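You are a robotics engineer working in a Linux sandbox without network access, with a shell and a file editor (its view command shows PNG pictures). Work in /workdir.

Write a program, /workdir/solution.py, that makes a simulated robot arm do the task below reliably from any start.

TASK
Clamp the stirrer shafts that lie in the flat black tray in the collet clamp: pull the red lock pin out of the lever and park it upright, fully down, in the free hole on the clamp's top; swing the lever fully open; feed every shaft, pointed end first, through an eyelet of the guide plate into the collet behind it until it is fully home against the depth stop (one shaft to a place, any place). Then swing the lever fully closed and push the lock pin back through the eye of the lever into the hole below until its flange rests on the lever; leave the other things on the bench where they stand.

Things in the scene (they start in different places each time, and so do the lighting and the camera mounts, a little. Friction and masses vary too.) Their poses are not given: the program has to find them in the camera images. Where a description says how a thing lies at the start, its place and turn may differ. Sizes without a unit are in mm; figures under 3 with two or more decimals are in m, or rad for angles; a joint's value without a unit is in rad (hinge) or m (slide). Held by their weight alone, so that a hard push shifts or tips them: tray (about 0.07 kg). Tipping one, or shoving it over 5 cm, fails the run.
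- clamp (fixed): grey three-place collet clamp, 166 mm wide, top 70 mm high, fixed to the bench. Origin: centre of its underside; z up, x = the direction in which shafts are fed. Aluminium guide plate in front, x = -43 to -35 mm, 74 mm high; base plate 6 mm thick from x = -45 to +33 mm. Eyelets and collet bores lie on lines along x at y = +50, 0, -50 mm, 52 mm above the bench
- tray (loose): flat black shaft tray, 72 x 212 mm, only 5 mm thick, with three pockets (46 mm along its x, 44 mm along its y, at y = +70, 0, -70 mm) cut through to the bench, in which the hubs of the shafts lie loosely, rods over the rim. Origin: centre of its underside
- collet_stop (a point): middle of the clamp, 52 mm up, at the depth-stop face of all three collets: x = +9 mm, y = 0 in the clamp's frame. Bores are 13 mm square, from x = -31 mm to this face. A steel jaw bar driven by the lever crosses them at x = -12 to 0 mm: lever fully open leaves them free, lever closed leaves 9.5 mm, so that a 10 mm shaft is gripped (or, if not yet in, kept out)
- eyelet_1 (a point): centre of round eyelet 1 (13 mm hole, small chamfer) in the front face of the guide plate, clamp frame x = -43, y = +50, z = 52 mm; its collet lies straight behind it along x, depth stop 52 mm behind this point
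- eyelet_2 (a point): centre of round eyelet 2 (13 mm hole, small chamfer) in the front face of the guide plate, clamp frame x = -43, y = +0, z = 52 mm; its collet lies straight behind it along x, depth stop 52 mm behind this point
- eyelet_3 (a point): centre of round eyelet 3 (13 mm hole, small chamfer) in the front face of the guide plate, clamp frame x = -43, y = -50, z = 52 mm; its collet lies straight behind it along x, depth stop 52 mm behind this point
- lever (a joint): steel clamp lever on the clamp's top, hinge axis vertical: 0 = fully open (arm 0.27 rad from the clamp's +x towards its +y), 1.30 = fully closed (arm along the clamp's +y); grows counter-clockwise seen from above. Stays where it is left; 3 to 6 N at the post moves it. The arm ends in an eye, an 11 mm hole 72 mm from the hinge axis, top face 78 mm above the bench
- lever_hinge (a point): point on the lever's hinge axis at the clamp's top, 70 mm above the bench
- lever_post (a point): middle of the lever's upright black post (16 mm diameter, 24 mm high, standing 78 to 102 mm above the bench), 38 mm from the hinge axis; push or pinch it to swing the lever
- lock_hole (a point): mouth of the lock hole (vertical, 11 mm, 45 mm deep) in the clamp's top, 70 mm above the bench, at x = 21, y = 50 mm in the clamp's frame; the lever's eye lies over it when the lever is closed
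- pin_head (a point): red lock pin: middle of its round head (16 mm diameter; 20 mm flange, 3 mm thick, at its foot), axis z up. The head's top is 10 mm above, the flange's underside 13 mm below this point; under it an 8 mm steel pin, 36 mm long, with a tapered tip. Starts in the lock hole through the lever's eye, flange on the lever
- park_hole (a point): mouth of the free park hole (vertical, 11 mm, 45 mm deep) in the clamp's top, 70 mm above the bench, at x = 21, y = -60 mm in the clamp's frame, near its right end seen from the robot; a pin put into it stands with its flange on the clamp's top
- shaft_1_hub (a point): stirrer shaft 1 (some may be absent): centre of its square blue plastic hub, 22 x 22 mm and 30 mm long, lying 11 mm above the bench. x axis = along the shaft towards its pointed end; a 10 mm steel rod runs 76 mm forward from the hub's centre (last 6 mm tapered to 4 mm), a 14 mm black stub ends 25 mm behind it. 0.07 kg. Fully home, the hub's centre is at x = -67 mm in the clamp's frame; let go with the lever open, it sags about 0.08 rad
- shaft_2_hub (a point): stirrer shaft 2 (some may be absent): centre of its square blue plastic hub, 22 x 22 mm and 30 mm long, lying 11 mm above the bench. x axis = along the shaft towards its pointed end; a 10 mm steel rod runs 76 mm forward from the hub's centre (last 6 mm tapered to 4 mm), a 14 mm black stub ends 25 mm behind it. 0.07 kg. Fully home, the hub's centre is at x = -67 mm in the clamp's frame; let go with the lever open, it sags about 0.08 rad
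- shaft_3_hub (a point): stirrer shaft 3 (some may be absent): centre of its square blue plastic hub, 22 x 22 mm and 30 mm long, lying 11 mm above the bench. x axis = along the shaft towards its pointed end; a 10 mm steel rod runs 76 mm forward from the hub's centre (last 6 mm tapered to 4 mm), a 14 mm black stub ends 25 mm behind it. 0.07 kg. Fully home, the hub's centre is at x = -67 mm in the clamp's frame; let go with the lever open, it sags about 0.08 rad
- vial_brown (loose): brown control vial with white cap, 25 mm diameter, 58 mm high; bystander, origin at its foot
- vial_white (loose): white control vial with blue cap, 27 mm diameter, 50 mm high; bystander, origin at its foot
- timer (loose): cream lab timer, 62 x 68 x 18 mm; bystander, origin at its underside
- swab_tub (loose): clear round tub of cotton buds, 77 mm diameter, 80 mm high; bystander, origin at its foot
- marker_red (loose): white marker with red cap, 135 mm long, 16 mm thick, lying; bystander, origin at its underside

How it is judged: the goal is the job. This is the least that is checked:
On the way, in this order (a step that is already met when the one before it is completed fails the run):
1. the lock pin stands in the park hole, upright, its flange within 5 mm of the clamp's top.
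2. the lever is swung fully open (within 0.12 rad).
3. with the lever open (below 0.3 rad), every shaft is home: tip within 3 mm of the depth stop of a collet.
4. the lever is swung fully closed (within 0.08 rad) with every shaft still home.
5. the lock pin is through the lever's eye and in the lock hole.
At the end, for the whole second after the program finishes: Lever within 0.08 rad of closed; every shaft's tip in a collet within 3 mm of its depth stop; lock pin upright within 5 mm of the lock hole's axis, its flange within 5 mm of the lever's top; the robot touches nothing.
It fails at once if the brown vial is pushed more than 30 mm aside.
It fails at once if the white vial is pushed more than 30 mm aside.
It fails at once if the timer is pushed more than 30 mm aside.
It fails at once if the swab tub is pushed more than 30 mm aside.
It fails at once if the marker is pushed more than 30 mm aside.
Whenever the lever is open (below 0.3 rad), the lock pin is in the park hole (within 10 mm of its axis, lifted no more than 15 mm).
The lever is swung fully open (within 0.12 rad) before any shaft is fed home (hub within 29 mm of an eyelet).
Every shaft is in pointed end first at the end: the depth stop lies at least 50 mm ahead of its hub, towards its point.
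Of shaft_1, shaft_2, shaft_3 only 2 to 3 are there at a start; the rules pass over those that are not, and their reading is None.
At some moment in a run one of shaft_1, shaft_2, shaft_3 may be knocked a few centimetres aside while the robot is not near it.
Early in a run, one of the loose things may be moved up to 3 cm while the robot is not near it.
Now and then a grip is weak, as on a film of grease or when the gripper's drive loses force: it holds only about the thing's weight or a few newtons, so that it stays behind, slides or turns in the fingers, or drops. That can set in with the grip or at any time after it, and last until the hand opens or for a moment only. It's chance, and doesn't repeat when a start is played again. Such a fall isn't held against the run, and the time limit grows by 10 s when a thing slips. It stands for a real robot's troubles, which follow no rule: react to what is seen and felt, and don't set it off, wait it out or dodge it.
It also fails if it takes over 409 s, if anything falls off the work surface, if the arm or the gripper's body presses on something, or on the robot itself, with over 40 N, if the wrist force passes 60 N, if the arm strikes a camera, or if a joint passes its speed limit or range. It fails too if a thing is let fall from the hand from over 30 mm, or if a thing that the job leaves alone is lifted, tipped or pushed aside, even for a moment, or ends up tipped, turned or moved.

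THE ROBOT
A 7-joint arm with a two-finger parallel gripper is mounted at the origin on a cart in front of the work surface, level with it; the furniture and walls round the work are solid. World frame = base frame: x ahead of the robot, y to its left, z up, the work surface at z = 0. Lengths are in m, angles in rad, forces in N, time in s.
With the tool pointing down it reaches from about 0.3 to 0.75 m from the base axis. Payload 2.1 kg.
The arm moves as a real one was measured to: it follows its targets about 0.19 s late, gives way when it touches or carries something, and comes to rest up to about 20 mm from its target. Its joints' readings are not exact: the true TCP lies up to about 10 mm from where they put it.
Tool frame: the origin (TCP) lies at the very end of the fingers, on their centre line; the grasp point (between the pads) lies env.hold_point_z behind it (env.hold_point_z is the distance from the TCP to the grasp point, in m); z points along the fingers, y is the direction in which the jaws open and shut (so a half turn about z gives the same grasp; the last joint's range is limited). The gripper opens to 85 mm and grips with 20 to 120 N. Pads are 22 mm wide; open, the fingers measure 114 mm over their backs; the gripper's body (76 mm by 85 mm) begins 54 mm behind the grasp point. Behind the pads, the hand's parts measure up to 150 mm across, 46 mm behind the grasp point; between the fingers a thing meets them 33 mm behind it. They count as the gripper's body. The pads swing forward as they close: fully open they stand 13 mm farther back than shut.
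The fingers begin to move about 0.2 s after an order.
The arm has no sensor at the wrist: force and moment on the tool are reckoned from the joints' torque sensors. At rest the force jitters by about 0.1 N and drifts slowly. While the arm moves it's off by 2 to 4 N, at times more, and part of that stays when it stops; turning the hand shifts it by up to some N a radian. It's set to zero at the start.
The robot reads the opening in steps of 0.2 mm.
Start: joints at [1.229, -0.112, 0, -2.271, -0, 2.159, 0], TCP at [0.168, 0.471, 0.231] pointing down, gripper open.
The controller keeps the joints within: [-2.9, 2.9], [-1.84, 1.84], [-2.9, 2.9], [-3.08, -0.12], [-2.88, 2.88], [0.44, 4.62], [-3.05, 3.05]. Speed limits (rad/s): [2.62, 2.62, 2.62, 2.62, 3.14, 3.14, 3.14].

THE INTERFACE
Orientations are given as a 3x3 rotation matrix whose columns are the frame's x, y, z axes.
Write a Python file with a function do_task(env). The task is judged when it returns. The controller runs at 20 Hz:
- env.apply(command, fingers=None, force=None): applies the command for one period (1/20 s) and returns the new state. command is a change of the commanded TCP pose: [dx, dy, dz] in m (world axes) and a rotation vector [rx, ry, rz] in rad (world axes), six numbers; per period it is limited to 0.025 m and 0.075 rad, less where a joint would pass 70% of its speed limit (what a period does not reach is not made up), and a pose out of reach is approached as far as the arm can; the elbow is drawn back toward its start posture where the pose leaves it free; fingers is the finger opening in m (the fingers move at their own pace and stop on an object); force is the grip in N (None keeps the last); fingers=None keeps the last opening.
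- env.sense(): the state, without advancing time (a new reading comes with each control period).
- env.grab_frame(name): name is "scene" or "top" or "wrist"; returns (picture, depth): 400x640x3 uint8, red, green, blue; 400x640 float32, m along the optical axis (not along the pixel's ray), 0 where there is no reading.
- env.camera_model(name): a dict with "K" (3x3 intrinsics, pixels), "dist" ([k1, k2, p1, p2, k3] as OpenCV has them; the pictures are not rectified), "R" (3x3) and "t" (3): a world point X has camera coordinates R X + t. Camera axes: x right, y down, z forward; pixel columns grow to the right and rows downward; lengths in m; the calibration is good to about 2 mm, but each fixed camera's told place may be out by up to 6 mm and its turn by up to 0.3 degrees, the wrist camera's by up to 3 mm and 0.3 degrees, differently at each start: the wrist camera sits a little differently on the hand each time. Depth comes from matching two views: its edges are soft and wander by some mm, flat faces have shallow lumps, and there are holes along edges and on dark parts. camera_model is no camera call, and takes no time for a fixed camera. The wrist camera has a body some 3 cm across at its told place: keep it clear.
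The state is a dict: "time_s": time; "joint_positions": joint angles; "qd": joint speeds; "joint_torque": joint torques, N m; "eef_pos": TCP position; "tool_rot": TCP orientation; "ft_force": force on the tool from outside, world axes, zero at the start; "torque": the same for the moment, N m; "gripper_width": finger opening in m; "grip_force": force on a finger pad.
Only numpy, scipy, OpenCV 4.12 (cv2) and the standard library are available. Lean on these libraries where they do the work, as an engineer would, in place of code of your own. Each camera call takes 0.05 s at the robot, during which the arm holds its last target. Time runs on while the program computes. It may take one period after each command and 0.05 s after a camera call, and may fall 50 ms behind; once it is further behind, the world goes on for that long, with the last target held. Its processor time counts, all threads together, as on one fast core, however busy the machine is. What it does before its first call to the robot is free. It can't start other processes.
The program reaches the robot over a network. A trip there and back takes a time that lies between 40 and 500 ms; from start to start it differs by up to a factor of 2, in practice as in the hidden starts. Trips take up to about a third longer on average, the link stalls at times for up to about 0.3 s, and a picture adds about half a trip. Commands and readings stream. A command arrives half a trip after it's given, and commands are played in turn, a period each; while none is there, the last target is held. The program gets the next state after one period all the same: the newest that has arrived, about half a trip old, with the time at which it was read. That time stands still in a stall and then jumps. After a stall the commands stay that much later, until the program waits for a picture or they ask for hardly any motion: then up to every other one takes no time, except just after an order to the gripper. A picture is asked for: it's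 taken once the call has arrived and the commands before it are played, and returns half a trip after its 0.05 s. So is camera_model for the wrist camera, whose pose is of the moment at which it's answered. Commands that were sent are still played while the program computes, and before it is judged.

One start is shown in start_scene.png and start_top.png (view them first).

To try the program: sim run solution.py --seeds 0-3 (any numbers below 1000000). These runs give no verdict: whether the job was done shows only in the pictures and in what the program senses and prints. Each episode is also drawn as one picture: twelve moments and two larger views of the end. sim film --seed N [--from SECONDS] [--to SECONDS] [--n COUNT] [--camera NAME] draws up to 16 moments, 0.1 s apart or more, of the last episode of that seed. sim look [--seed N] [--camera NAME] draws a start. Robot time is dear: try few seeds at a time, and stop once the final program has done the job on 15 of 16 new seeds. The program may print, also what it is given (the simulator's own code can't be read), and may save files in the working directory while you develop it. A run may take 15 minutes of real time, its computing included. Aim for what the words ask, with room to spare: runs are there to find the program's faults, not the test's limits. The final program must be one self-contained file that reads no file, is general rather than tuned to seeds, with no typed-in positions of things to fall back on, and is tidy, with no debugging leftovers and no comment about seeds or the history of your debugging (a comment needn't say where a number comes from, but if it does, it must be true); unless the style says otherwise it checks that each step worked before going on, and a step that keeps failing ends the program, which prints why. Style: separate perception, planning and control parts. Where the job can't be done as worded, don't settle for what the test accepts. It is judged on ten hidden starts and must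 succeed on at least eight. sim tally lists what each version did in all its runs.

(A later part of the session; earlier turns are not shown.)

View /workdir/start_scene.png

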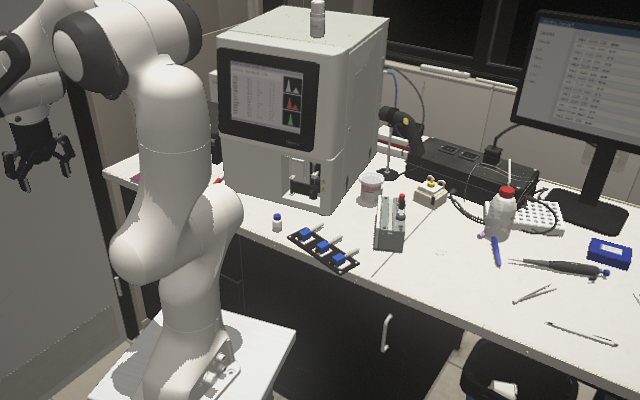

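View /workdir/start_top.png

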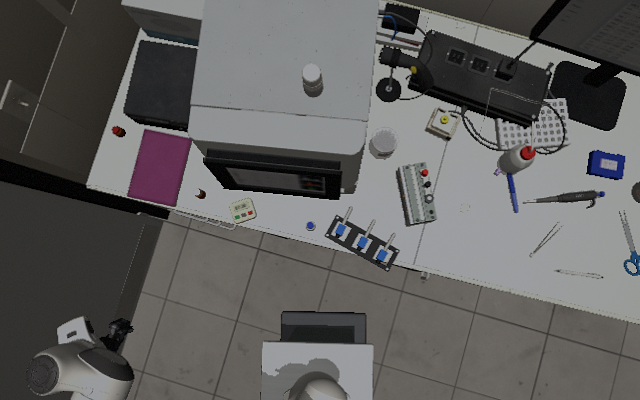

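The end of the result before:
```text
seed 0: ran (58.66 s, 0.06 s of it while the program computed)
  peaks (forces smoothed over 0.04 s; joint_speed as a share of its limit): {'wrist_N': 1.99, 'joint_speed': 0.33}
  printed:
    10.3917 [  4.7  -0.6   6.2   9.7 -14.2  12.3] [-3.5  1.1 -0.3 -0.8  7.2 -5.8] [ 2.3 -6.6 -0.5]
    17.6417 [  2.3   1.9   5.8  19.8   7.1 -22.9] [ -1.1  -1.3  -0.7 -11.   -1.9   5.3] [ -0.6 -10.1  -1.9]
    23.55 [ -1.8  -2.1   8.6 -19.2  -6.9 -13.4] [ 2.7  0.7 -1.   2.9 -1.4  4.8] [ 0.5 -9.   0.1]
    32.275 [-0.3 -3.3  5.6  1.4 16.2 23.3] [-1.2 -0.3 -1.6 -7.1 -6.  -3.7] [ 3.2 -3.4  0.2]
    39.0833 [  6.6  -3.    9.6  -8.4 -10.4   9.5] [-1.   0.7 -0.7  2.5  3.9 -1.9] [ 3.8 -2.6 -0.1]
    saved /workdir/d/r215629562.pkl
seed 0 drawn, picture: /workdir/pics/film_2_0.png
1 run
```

```bash
cd /workdir; cat > u.py <<'E'
import numpy as np,pickle,glob,cv2,os
from scipy.spatial.transform import Rotation as Ro
np.set_printoptions(precision=4,suppress=True,linewidth=170)
def load(n=None):
    f=f'd/r{n}.pkl' if n else max(glob.glob('d/r*.pkl'),key=os.path.getmtime)
    return pickle.load(open(f,'rb'))
def mont(ims,cols,name='m.png'):
    ims=list(ims)
    while len(ims)%cols: ims.append(np.zeros_like(ims[0]))
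    cv2.imwrite(name,np.vstack([np.hstack(ims[i:i+cols]) for i in range(0,len(ims),cols)]))
def plot(t,Y,title='',w=1700,h=260):
    I=np.full((h,w,3),255,np.uint8);Y=np.asarray(Y).reshape(len(t),-1);lo,hi=Y.min(),Y.max()+1e-9
    X=60+(t-t[0])/(t[-1]-t[0])*(w-70)
    for v in np.linspace(lo,hi,6):
        y=int(h-20-(v-lo)/(hi-lo)*(h-35));cv2.line(I,(60,y),(w,y),(220,220,220));cv2.putText(I,'%.1f'%v,(0,y+4),0,.45,(0,0,0))
    for v in np.linspace(t[0],t[-1],11):
        x=int(60+(v-t[0])/(t[-1]-t[0])*(w-70));cv2.line(I,(x,0),(x,h),(220,220,220));cv2.putText(I,'%.1f'%v,(x-20,h-3),0,.45,(0,0,0))
    for k in range(Y.shape[1]):
        cv2.polylines(I,[np.c_[X,h-20-(Y[:,k]-lo)/(hi-lo)*(h-35)].astype(np.int32)],False,[(0,0,255),(0,160,0),(255,0,0),(0,150,255),(150,200,0),(255,0,255),(0,0,0)][k%7],1,cv2.LINE_AA)
    cv2.putText(I,title,(70,14),0,.5,(0,0,0));return I
E
python3 -c "
from u import *
o=load()
mont([cv2.resize(f[2][0][...,::-1],None,fx=1.5,fy=1.5,interpolation=cv2.INTER_CUBIC) for f in o['frames'] if f[0]=='wrist'][1:],2)
for m,s in o['models']['wrist']:
    Rt=s['tool_rot'];print(Rt.T@(-m['R'].T@m['t']-s['eef_pos']),Ro.from_matrix(Rt.T@m['R'].T).as_rotvec())
L=o['log'];t=np.arange(len(L))*.05
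c=np.cumsum([l[0][:3] for l in L],0)+[.168,.471,.231];p=np.array([l[3]['eef_pos'] for l in L]);F=np.array([l[3]['ft_force'] for l in L])
R=Ro.from_matrix([l[3]['tool_rot'] for l in L]);r=(R*R[-1].inv()).as_rotvec()*1e3
k=slice(-390,None)
mont([plot(t[k],np.c_[c[k,i],p[k,i]]*1e3,'xyz'[i]) for i in range(3)]+[plot(t[k],r[k],'rot'),plot(t[k],F[k],'F'),plot(t,F,'F')],1,'m2.png')
"
```

View /workdir/m.png

View /workdir/m2.png

```text
[-0.0725  0.0104 -0.1435] [-0.2271  0.2248 -1.5589]
[-0.0725  0.0104 -0.1435] [-0.2271  0.2248 -1.5589]
[-0.0725  0.0104 -0.1435] [-0.2271  0.2248 -1.5589]
[-0.0725  0.0104 -0.1435] [-0.2271  0.2248 -1.5589]
[-0.0725  0.0104 -0.1435] [-0.2271  0.2248 -1.5589]
[-0.0725  0.0104 -0.1435] [-0.2271  0.2248 -1.5589]
```

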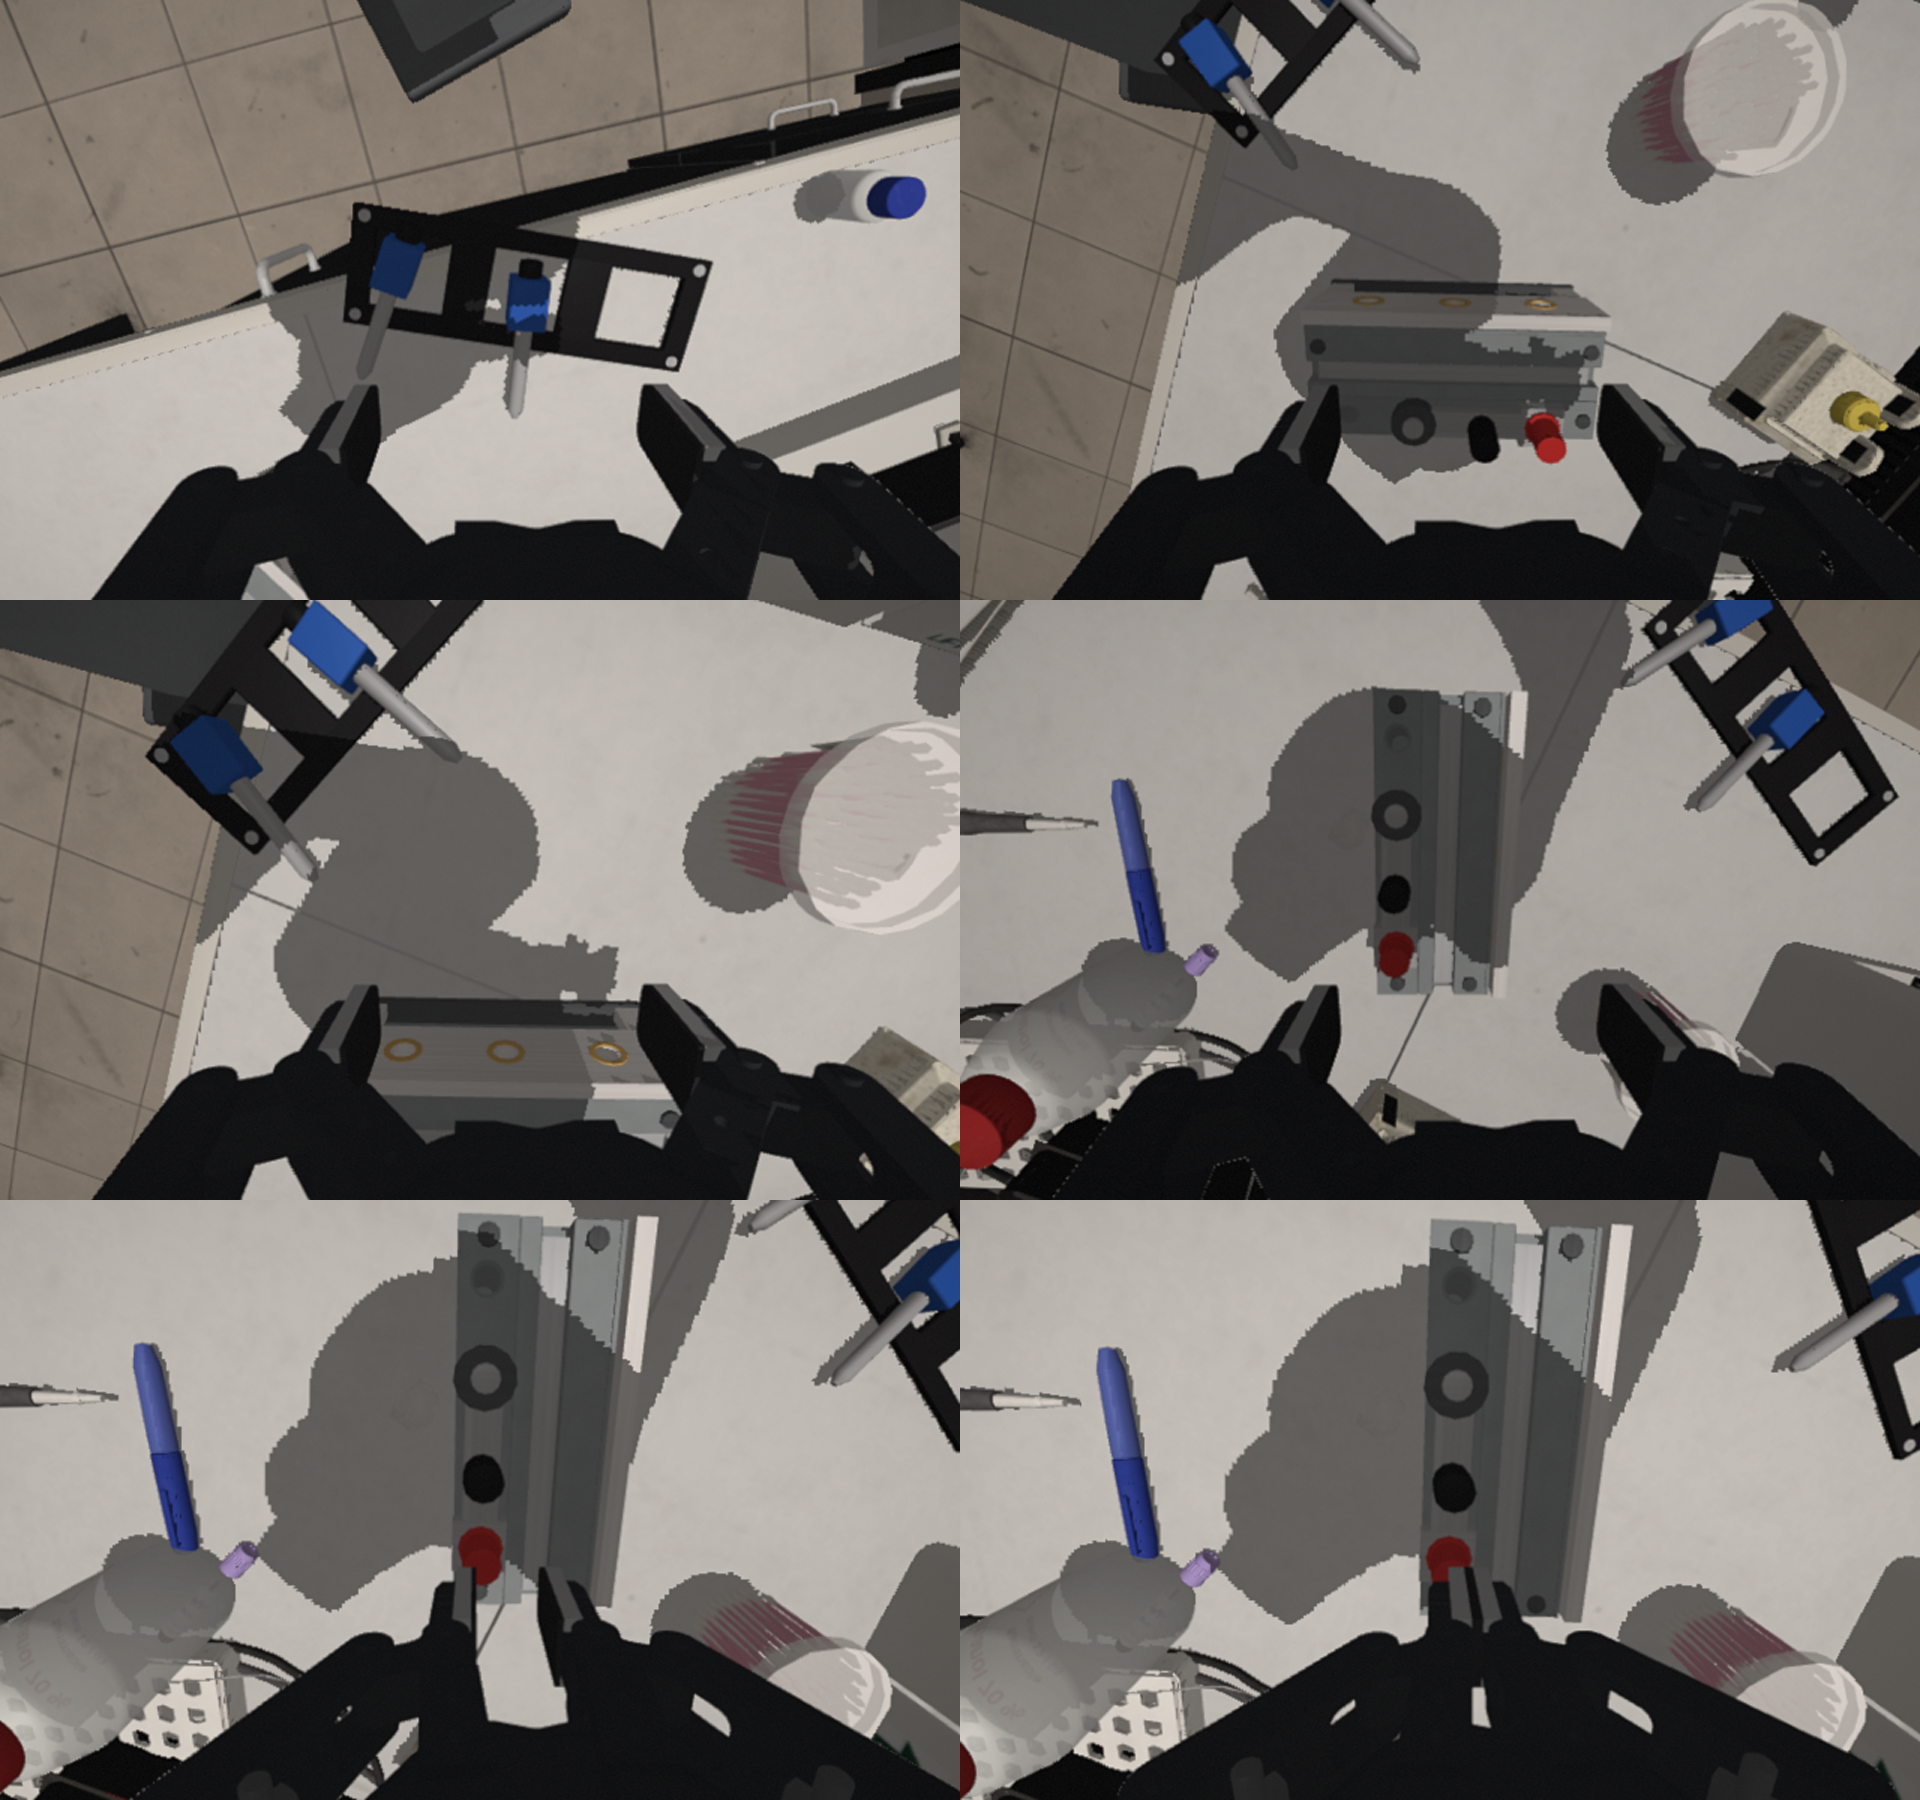

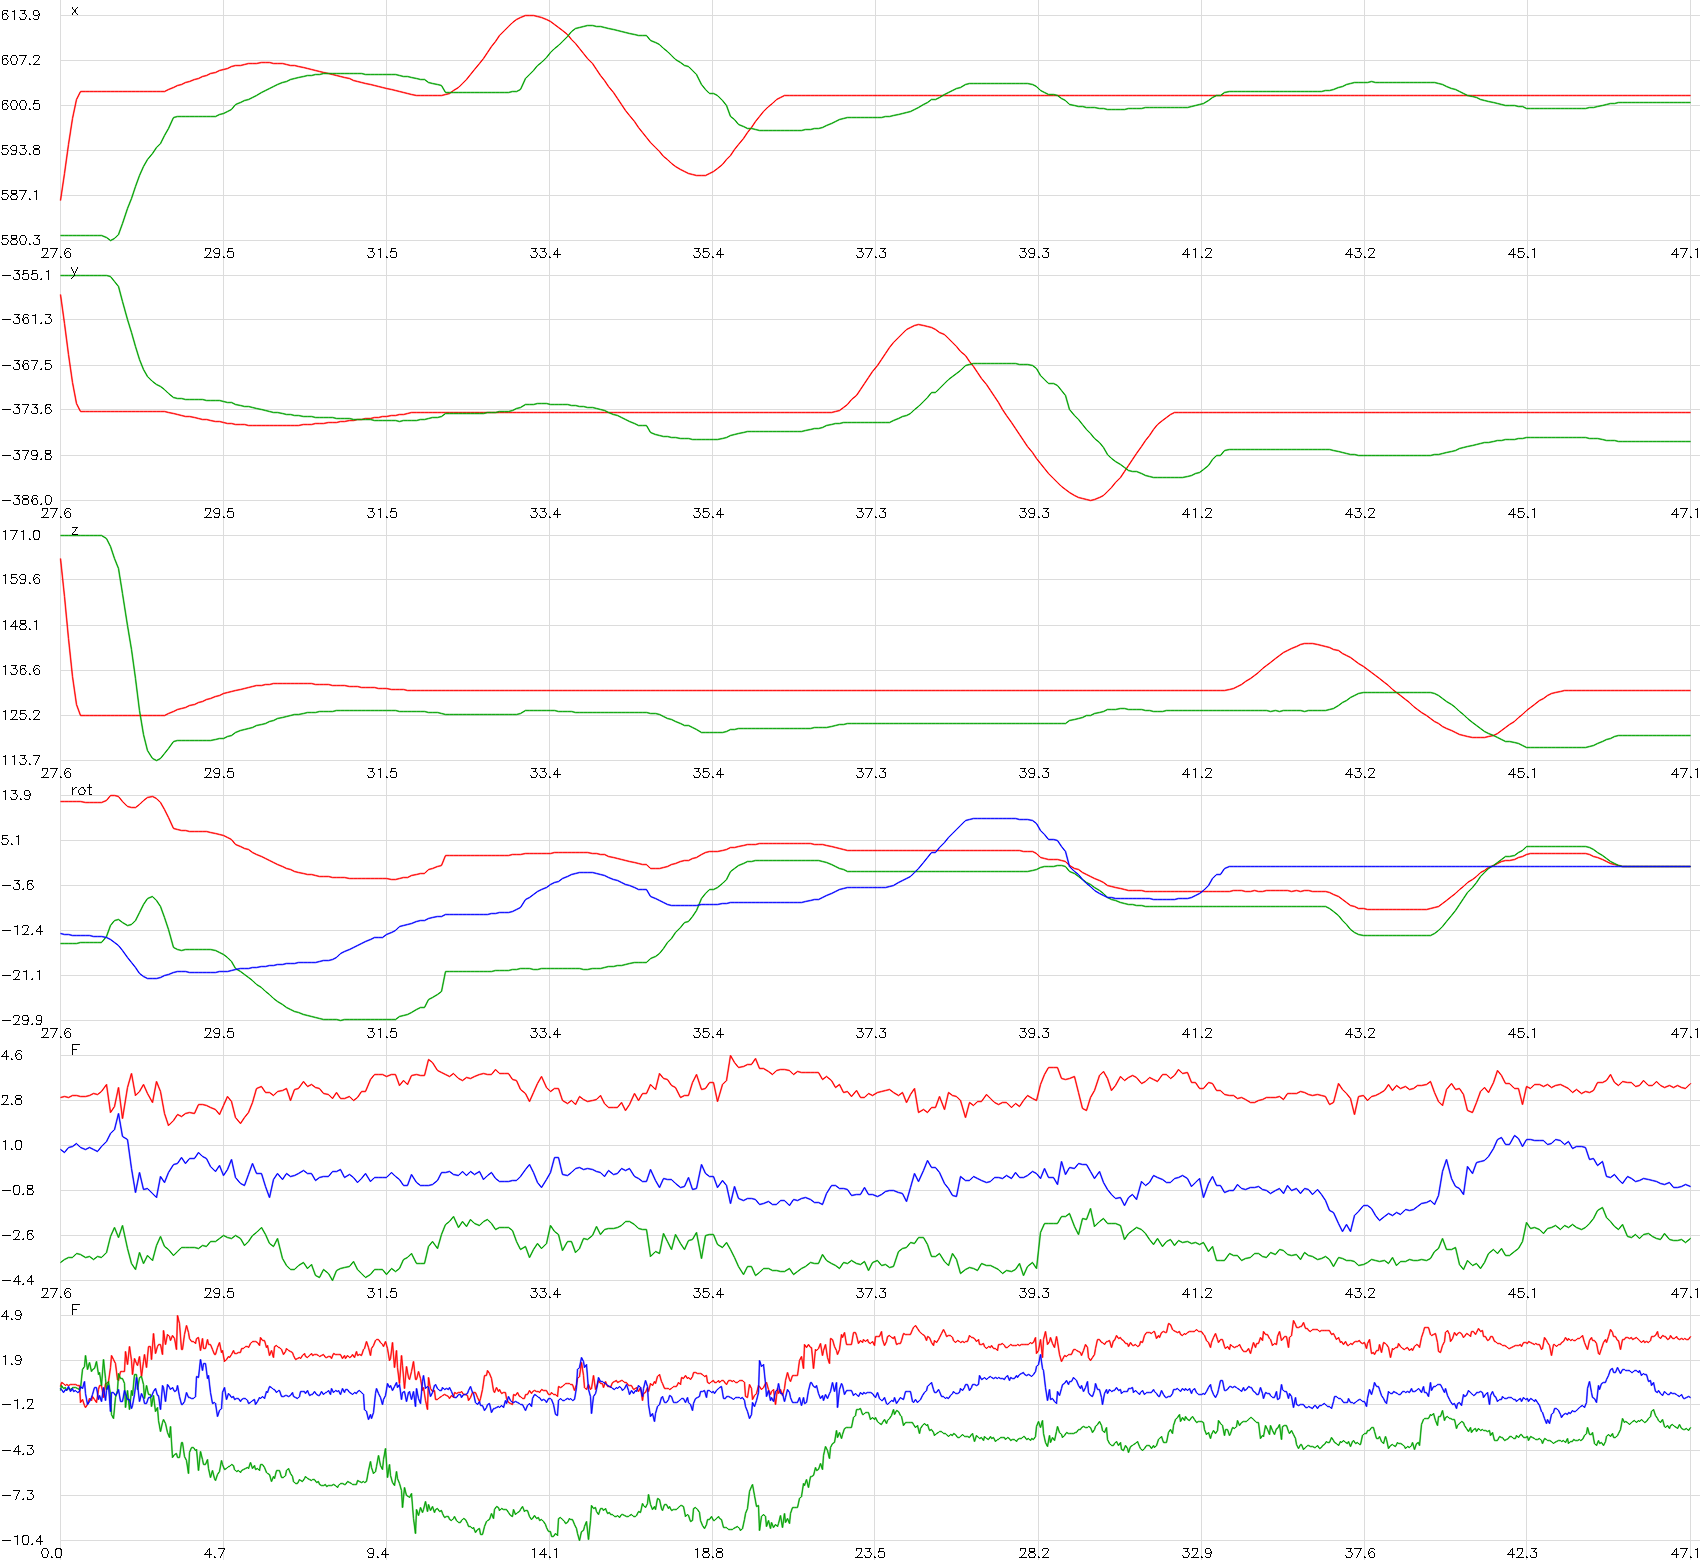

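```bash
cd /workdir; cat >> u.py <<'E'
DH=[(0,.333,0),(0,0,-np.pi/2),(0,.316,np.pi/2),(.0825,0,np.pi/2),(-.0825,.384,-np.pi/2),(0,0,np.pi/2),(.088,0,np.pi/2)]
def fks(q):
    T=np.eye(4);o=[]
    for (a,d,al),t in zip(DH,q):
        ca,sa,c,s=np.cos(al),np.sin(al),np.cos(t),np.sin(t)
        T=T@np.array([[c,-s,0,a],[s*ca,c*ca,-sa,-d*sa],[s*sa,c*sa,ca,d*ca],[0,0,0,1]]);o.append(T)
    return np.array(o)
def jac(q,p):
    F=fks(q);return np.vstack([np.cross(F[:,:3,2],p-F[:,:3,3]).T,F[:,:3,2].T])
E
python3 -c "
from u import *
o=load()
L=o['log'];t=np.arange(len(L))*.05
for l in L[::120]:
    s=l[3];T=fks(s['joint_positions'])[-1];print(s['joint_positions'],T[:3,:3].T@(s['eef_pos']-T[:3,3]),Ro.from_matrix(T[:3,:3].T@s['tool_rot']).as_rotvec())
c=np.cumsum([l[0][:3] for l in L],0)+[.168,.471,.231]
y=1.229;R=np.array([[np.cos(y),np.sin(y),0],[np.sin(y),-np.cos(y),0],[0,0,-1]]);E=[]
for l,cc in zip(L,c):
    R=Ro.from_rotvec(l[0][3:]).as_matrix()@R;s=l[3]
    E.append(np.linalg.pinv(jac(s['joint_positions'],s['eef_pos']))@np.r_[cc-s['eef_pos'],Ro.from_matrix(R@s['tool_rot'].T).as_rotvec()])
E=np.array(E)*1e3;Q=np.array([l[3]['joint_positions'] for l in L])*1e3
k=slice(-370,None)
mont([plot(t[k],np.c_[Q[k,i]+E[k,i],Q[k,i]],str(i+1),h=200) for i in range(7)]+[plot(t,np.clip(E,-40,40),h=400)],1,'m2.png')
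ims=[]
for f in [f for f in o['frames'] if f[0]=='wrist'][1:]:
    d=f[2][1];ims.append(cv2.applyColorMap(np.clip((d-.08)/.28*255,0,255).astype(np.uint8),cv2.COLORMAP_TURBO)*(d>0)[...,None].astype(np.uint8))
mont(ims,2)
"
```

View /workdir/m.png

View /workdir/m2.png

```text
[ 1.229  -0.1052 -0.     -2.2704  0.      2.1594  0.    ] [-0.     -0.      0.2804] [ 0.  0. -0.]
[-0.1294 -0.0267 -0.247  -2.5109 -0.0198  2.482   0.1463] [-0.     -0.      0.2804] [ 0. -0.  0.]
[-0.4574  0.3631 -0.0954 -1.8513  0.041   2.2236  0.8473] [-0.     -0.      0.2804] [ 0. -0.  0.]
[-0.4663  0.3557 -0.0026 -2.0127 -0.0028  2.3713  0.9692] [-0.     -0.      0.2804] [ 0. -0.  0.]
[-0.6299  0.4747  0.0923 -1.6552 -0.049   2.1413 -0.6425] [ 0.     -0.      0.2804] [0. 0. 0.]
[-0.57    0.6264  0.0181 -1.5145 -0.0114  2.1438 -0.6809] [ 0.     -0.      0.2804] [0. 0. 0.]
[-0.5592  0.6355 -0.0005 -1.4963 -0.0114  2.1126 -0.698 ] [-0.     -0.      0.2804] [0. 0. 0.]
[-0.5528  0.6407 -0.0057 -1.4786 -0.0114  2.1126 -0.7027] [ 0.     -0.      0.2804] [0. 0. 0.]
```

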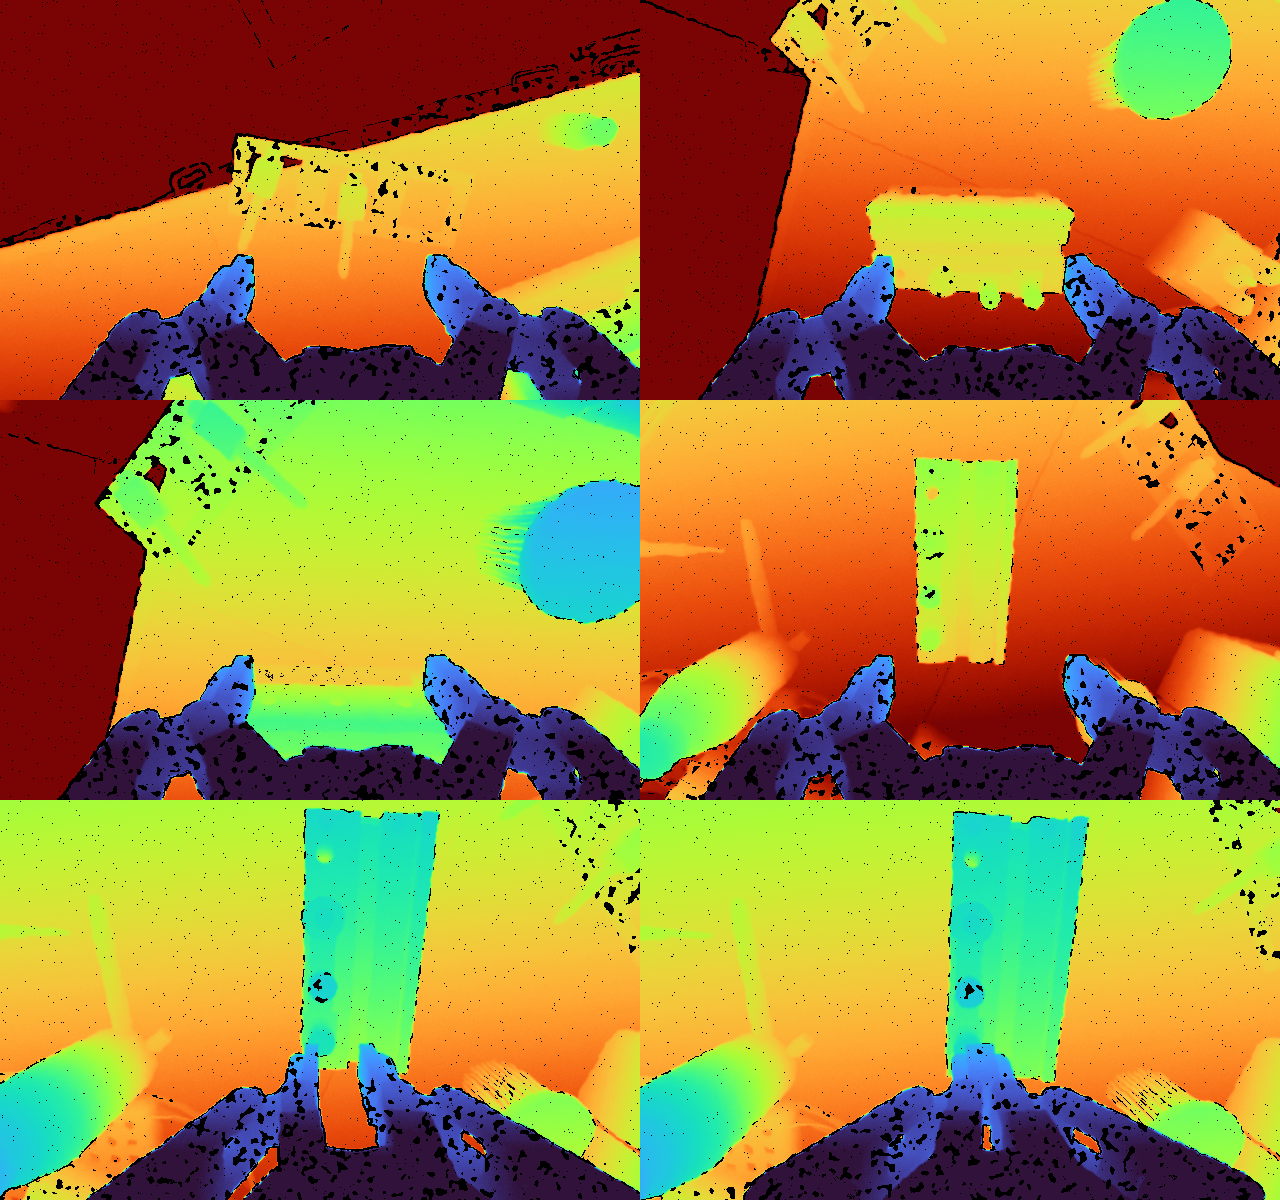

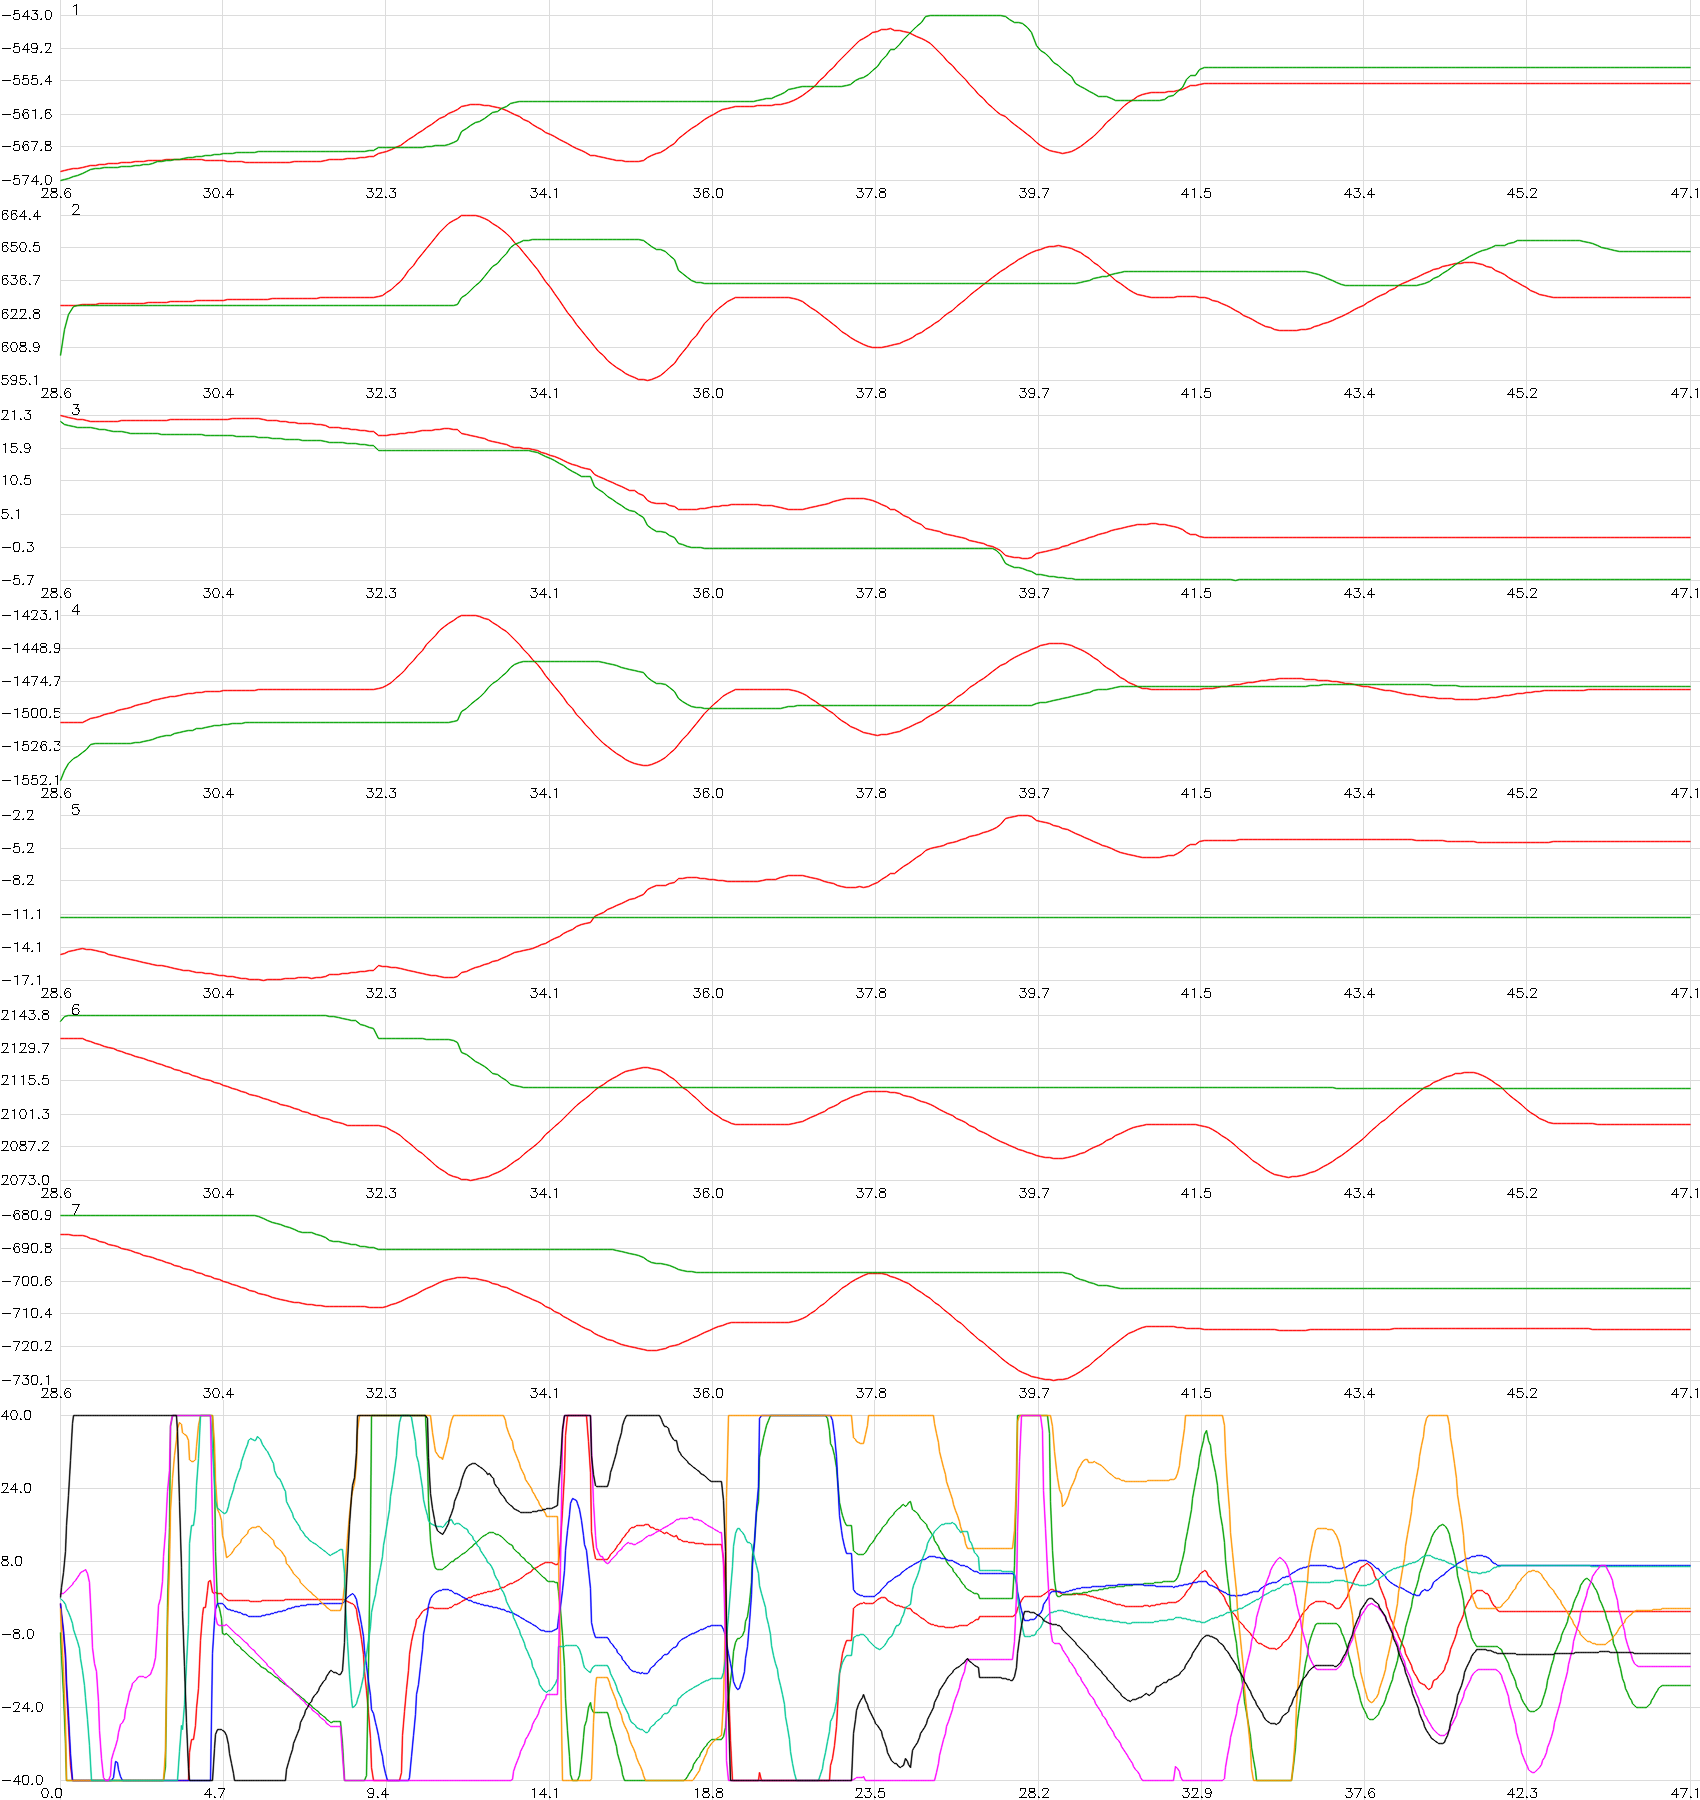

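```bash
cd /workdir; cat > a1.py <<'E'
from u import *
o=load()
L=o['log'];t=np.arange(len(L))*.05
ts=np.array([l[3]['time_s'] for l in L]);print([(f[1],f[3]['time_s']) for f in o['frames']]);print(ts[:30]);print(ts[640:680])
c=np.cumsum([l[0][:3] for l in L],0)+[.168,.471,.231]
y=1.229;R=np.array([[np.cos(y),np.sin(y),0],[np.sin(y),-np.cos(y),0],[0,0,-1]]);Rs=[]
for l in L: R=Ro.from_rotvec(l[0][3:]).as_matrix()@R;Rs.append(R)
Q=np.array([l[3]['joint_positions'] for l in L]);Qd=np.array([l[3]['qd'] for l in L])
Kq=np.diag([40,30,50,25,35,25,10.]);Dq=np.diag([4,6,5,5,3,2,1.])
JJ=[(jac(q,l[3]['eef_pos']),jac(q,l[3]['eef_pos']-l[3]['tool_rot'][:,2]*.1734)) for q,l in zip(Q,L)]
def tau(lag,kx,at):
    T=[]
    for i,l in enumerate(L):
        s=l[3];j=max(i-lag,0);J=JJ[i][at]
        e=np.linalg.pinv(JJ[i][0])@np.r_[c[j]-s['eef_pos'],Ro.from_matrix(Rs[j]@s['tool_rot'].T).as_rotvec()]
        T.append((Kq+J.T@np.diag([kx]*3+[15]*3)@J)@e-(Dq+J.T@np.diag([37]*3+[2]*3)@J)@Qd[i])
    return np.array(T)
res=[]
for lag in range(5,12):
 for kx in(200,400,750,1200):
  for at in(0,1):
    T=tau(lag,kx,at);r=[];fs=[]
    for j in range(7):
        k=(abs(Qd[:,j])>.008)&(abs(Qd).max(1)<.1)&(abs(T).max(1)<7)
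        a,b=T[k&(Qd[:,j]>0),j],T[k&(Qd[:,j]<0),j];fs.append((np.median(a),np.median(b)))
        r.append(np.median(abs(np.r_[a-np.median(a),b-np.median(b)]))/(np.median(a)-np.median(b)))
    res.append((np.mean(np.abs(r)[[1,3,5]]),lag,kx,at,np.array(fs).T))
res.sort(key=lambda r:r[0])
for r in res[:6]:print(*r)
T=tau(*res[0][1:4])
mont([plot(t,np.c_[np.clip(T[:,i],-3,3),np.clip(Qd[:,i]*50,-2,2)],str(i+1),h=220) for i in range(7)],1,'m2.png')
E
python3 a1.py
```

View /workdir/m2.png

```text
[(0, 0.475), (0, 1.1833), (0, 1.775), (163, 11.0583), (288, 18.4583), (383, 24.4583), (531, 33.075), (644, 39.7167), (644, 40.7917), (644, 41.5167), (942, 57.1083)]
[2.2833 2.3333 2.3917 2.4417 2.4917 2.5    2.55   2.6    2.6417 2.675  2.725  2.775  2.8667 2.9167 2.9583 2.975  3.025  3.075  3.1917 3.2417 3.2667 3.275  3.325  3.375
 3.425  3.4667 3.5167 3.5667 3.6667 3.7167]
[38.95   38.9833 39.0333 39.0833 41.5667 41.6083 41.6583 41.7083 41.7667 41.8167 41.8667 41.9167 41.9667 42.0167 42.0667 42.125  42.175  42.225  42.225  42.225  42.2583
 42.3083 42.3583 42.525  42.5667 42.6167 42.6667 42.7    42.75   42.8    42.85   42.875  42.925  42.975  43.05   43.1    43.15   43.1917 43.2417 43.2917]
0.04222675412634729 11 400 1 [[ 0.2391 -1.102  -0.3877  1.9839  0.6113  0.5466  0.4716]
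 [ 0.0453 -3.4902  0.7125 -0.0655 -0.6832 -0.9217 -0.5346]]
0.04622884930801504 10 400 1 [[ 0.2935 -1.0364 -0.3914  2.0335  0.6094  0.5634  0.4978]
 [ 0.0329 -3.6671  0.7097 -0.1069 -0.7135 -0.9398 -0.5393]]
0.05187472960474116 9 400 1 [[ 0.3254 -1.0072 -0.3935  2.0921  0.6074  0.542   0.5198]
 [ 0.0439 -3.7538  0.7198 -0.1856 -0.7428 -0.9531 -0.5449]]
0.05199600769152988 9 200 1 [[ 0.2295 -0.2644 -0.3912  1.2882  0.6065  0.5237  0.5198]
 [ 0.0119 -2.3953  0.6535 -0.4324 -0.7432 -1.1688 -0.5449]]
0.05498540504666822 10 200 0 [[ 0.2905 -0.3641 -0.2544  1.2555  0.6322  0.4837  0.4978]
 [-0.0021 -2.1993  0.7752 -0.4422 -0.7809 -1.1764 -0.5393]]
0.05501109896880336 11 200 1 [[ 0.1587 -0.3185 -0.3804  1.2016  0.6103  0.4615  0.4716]
 [ 0.0231 -2.2743  0.653  -0.3619 -0.6837 -1.1355 -0.5346]]
numpy/_core/fromnumeric.py:3860: RuntimeWarning: Mean of empty slice.
  return _methods._mean(a, axis=axis, dtype=dtype,
numpy/_core/_methods.py:144: RuntimeWarning: invalid value encountered in scalar divide
  ret = ret.dtype.type(ret / rcount)
```

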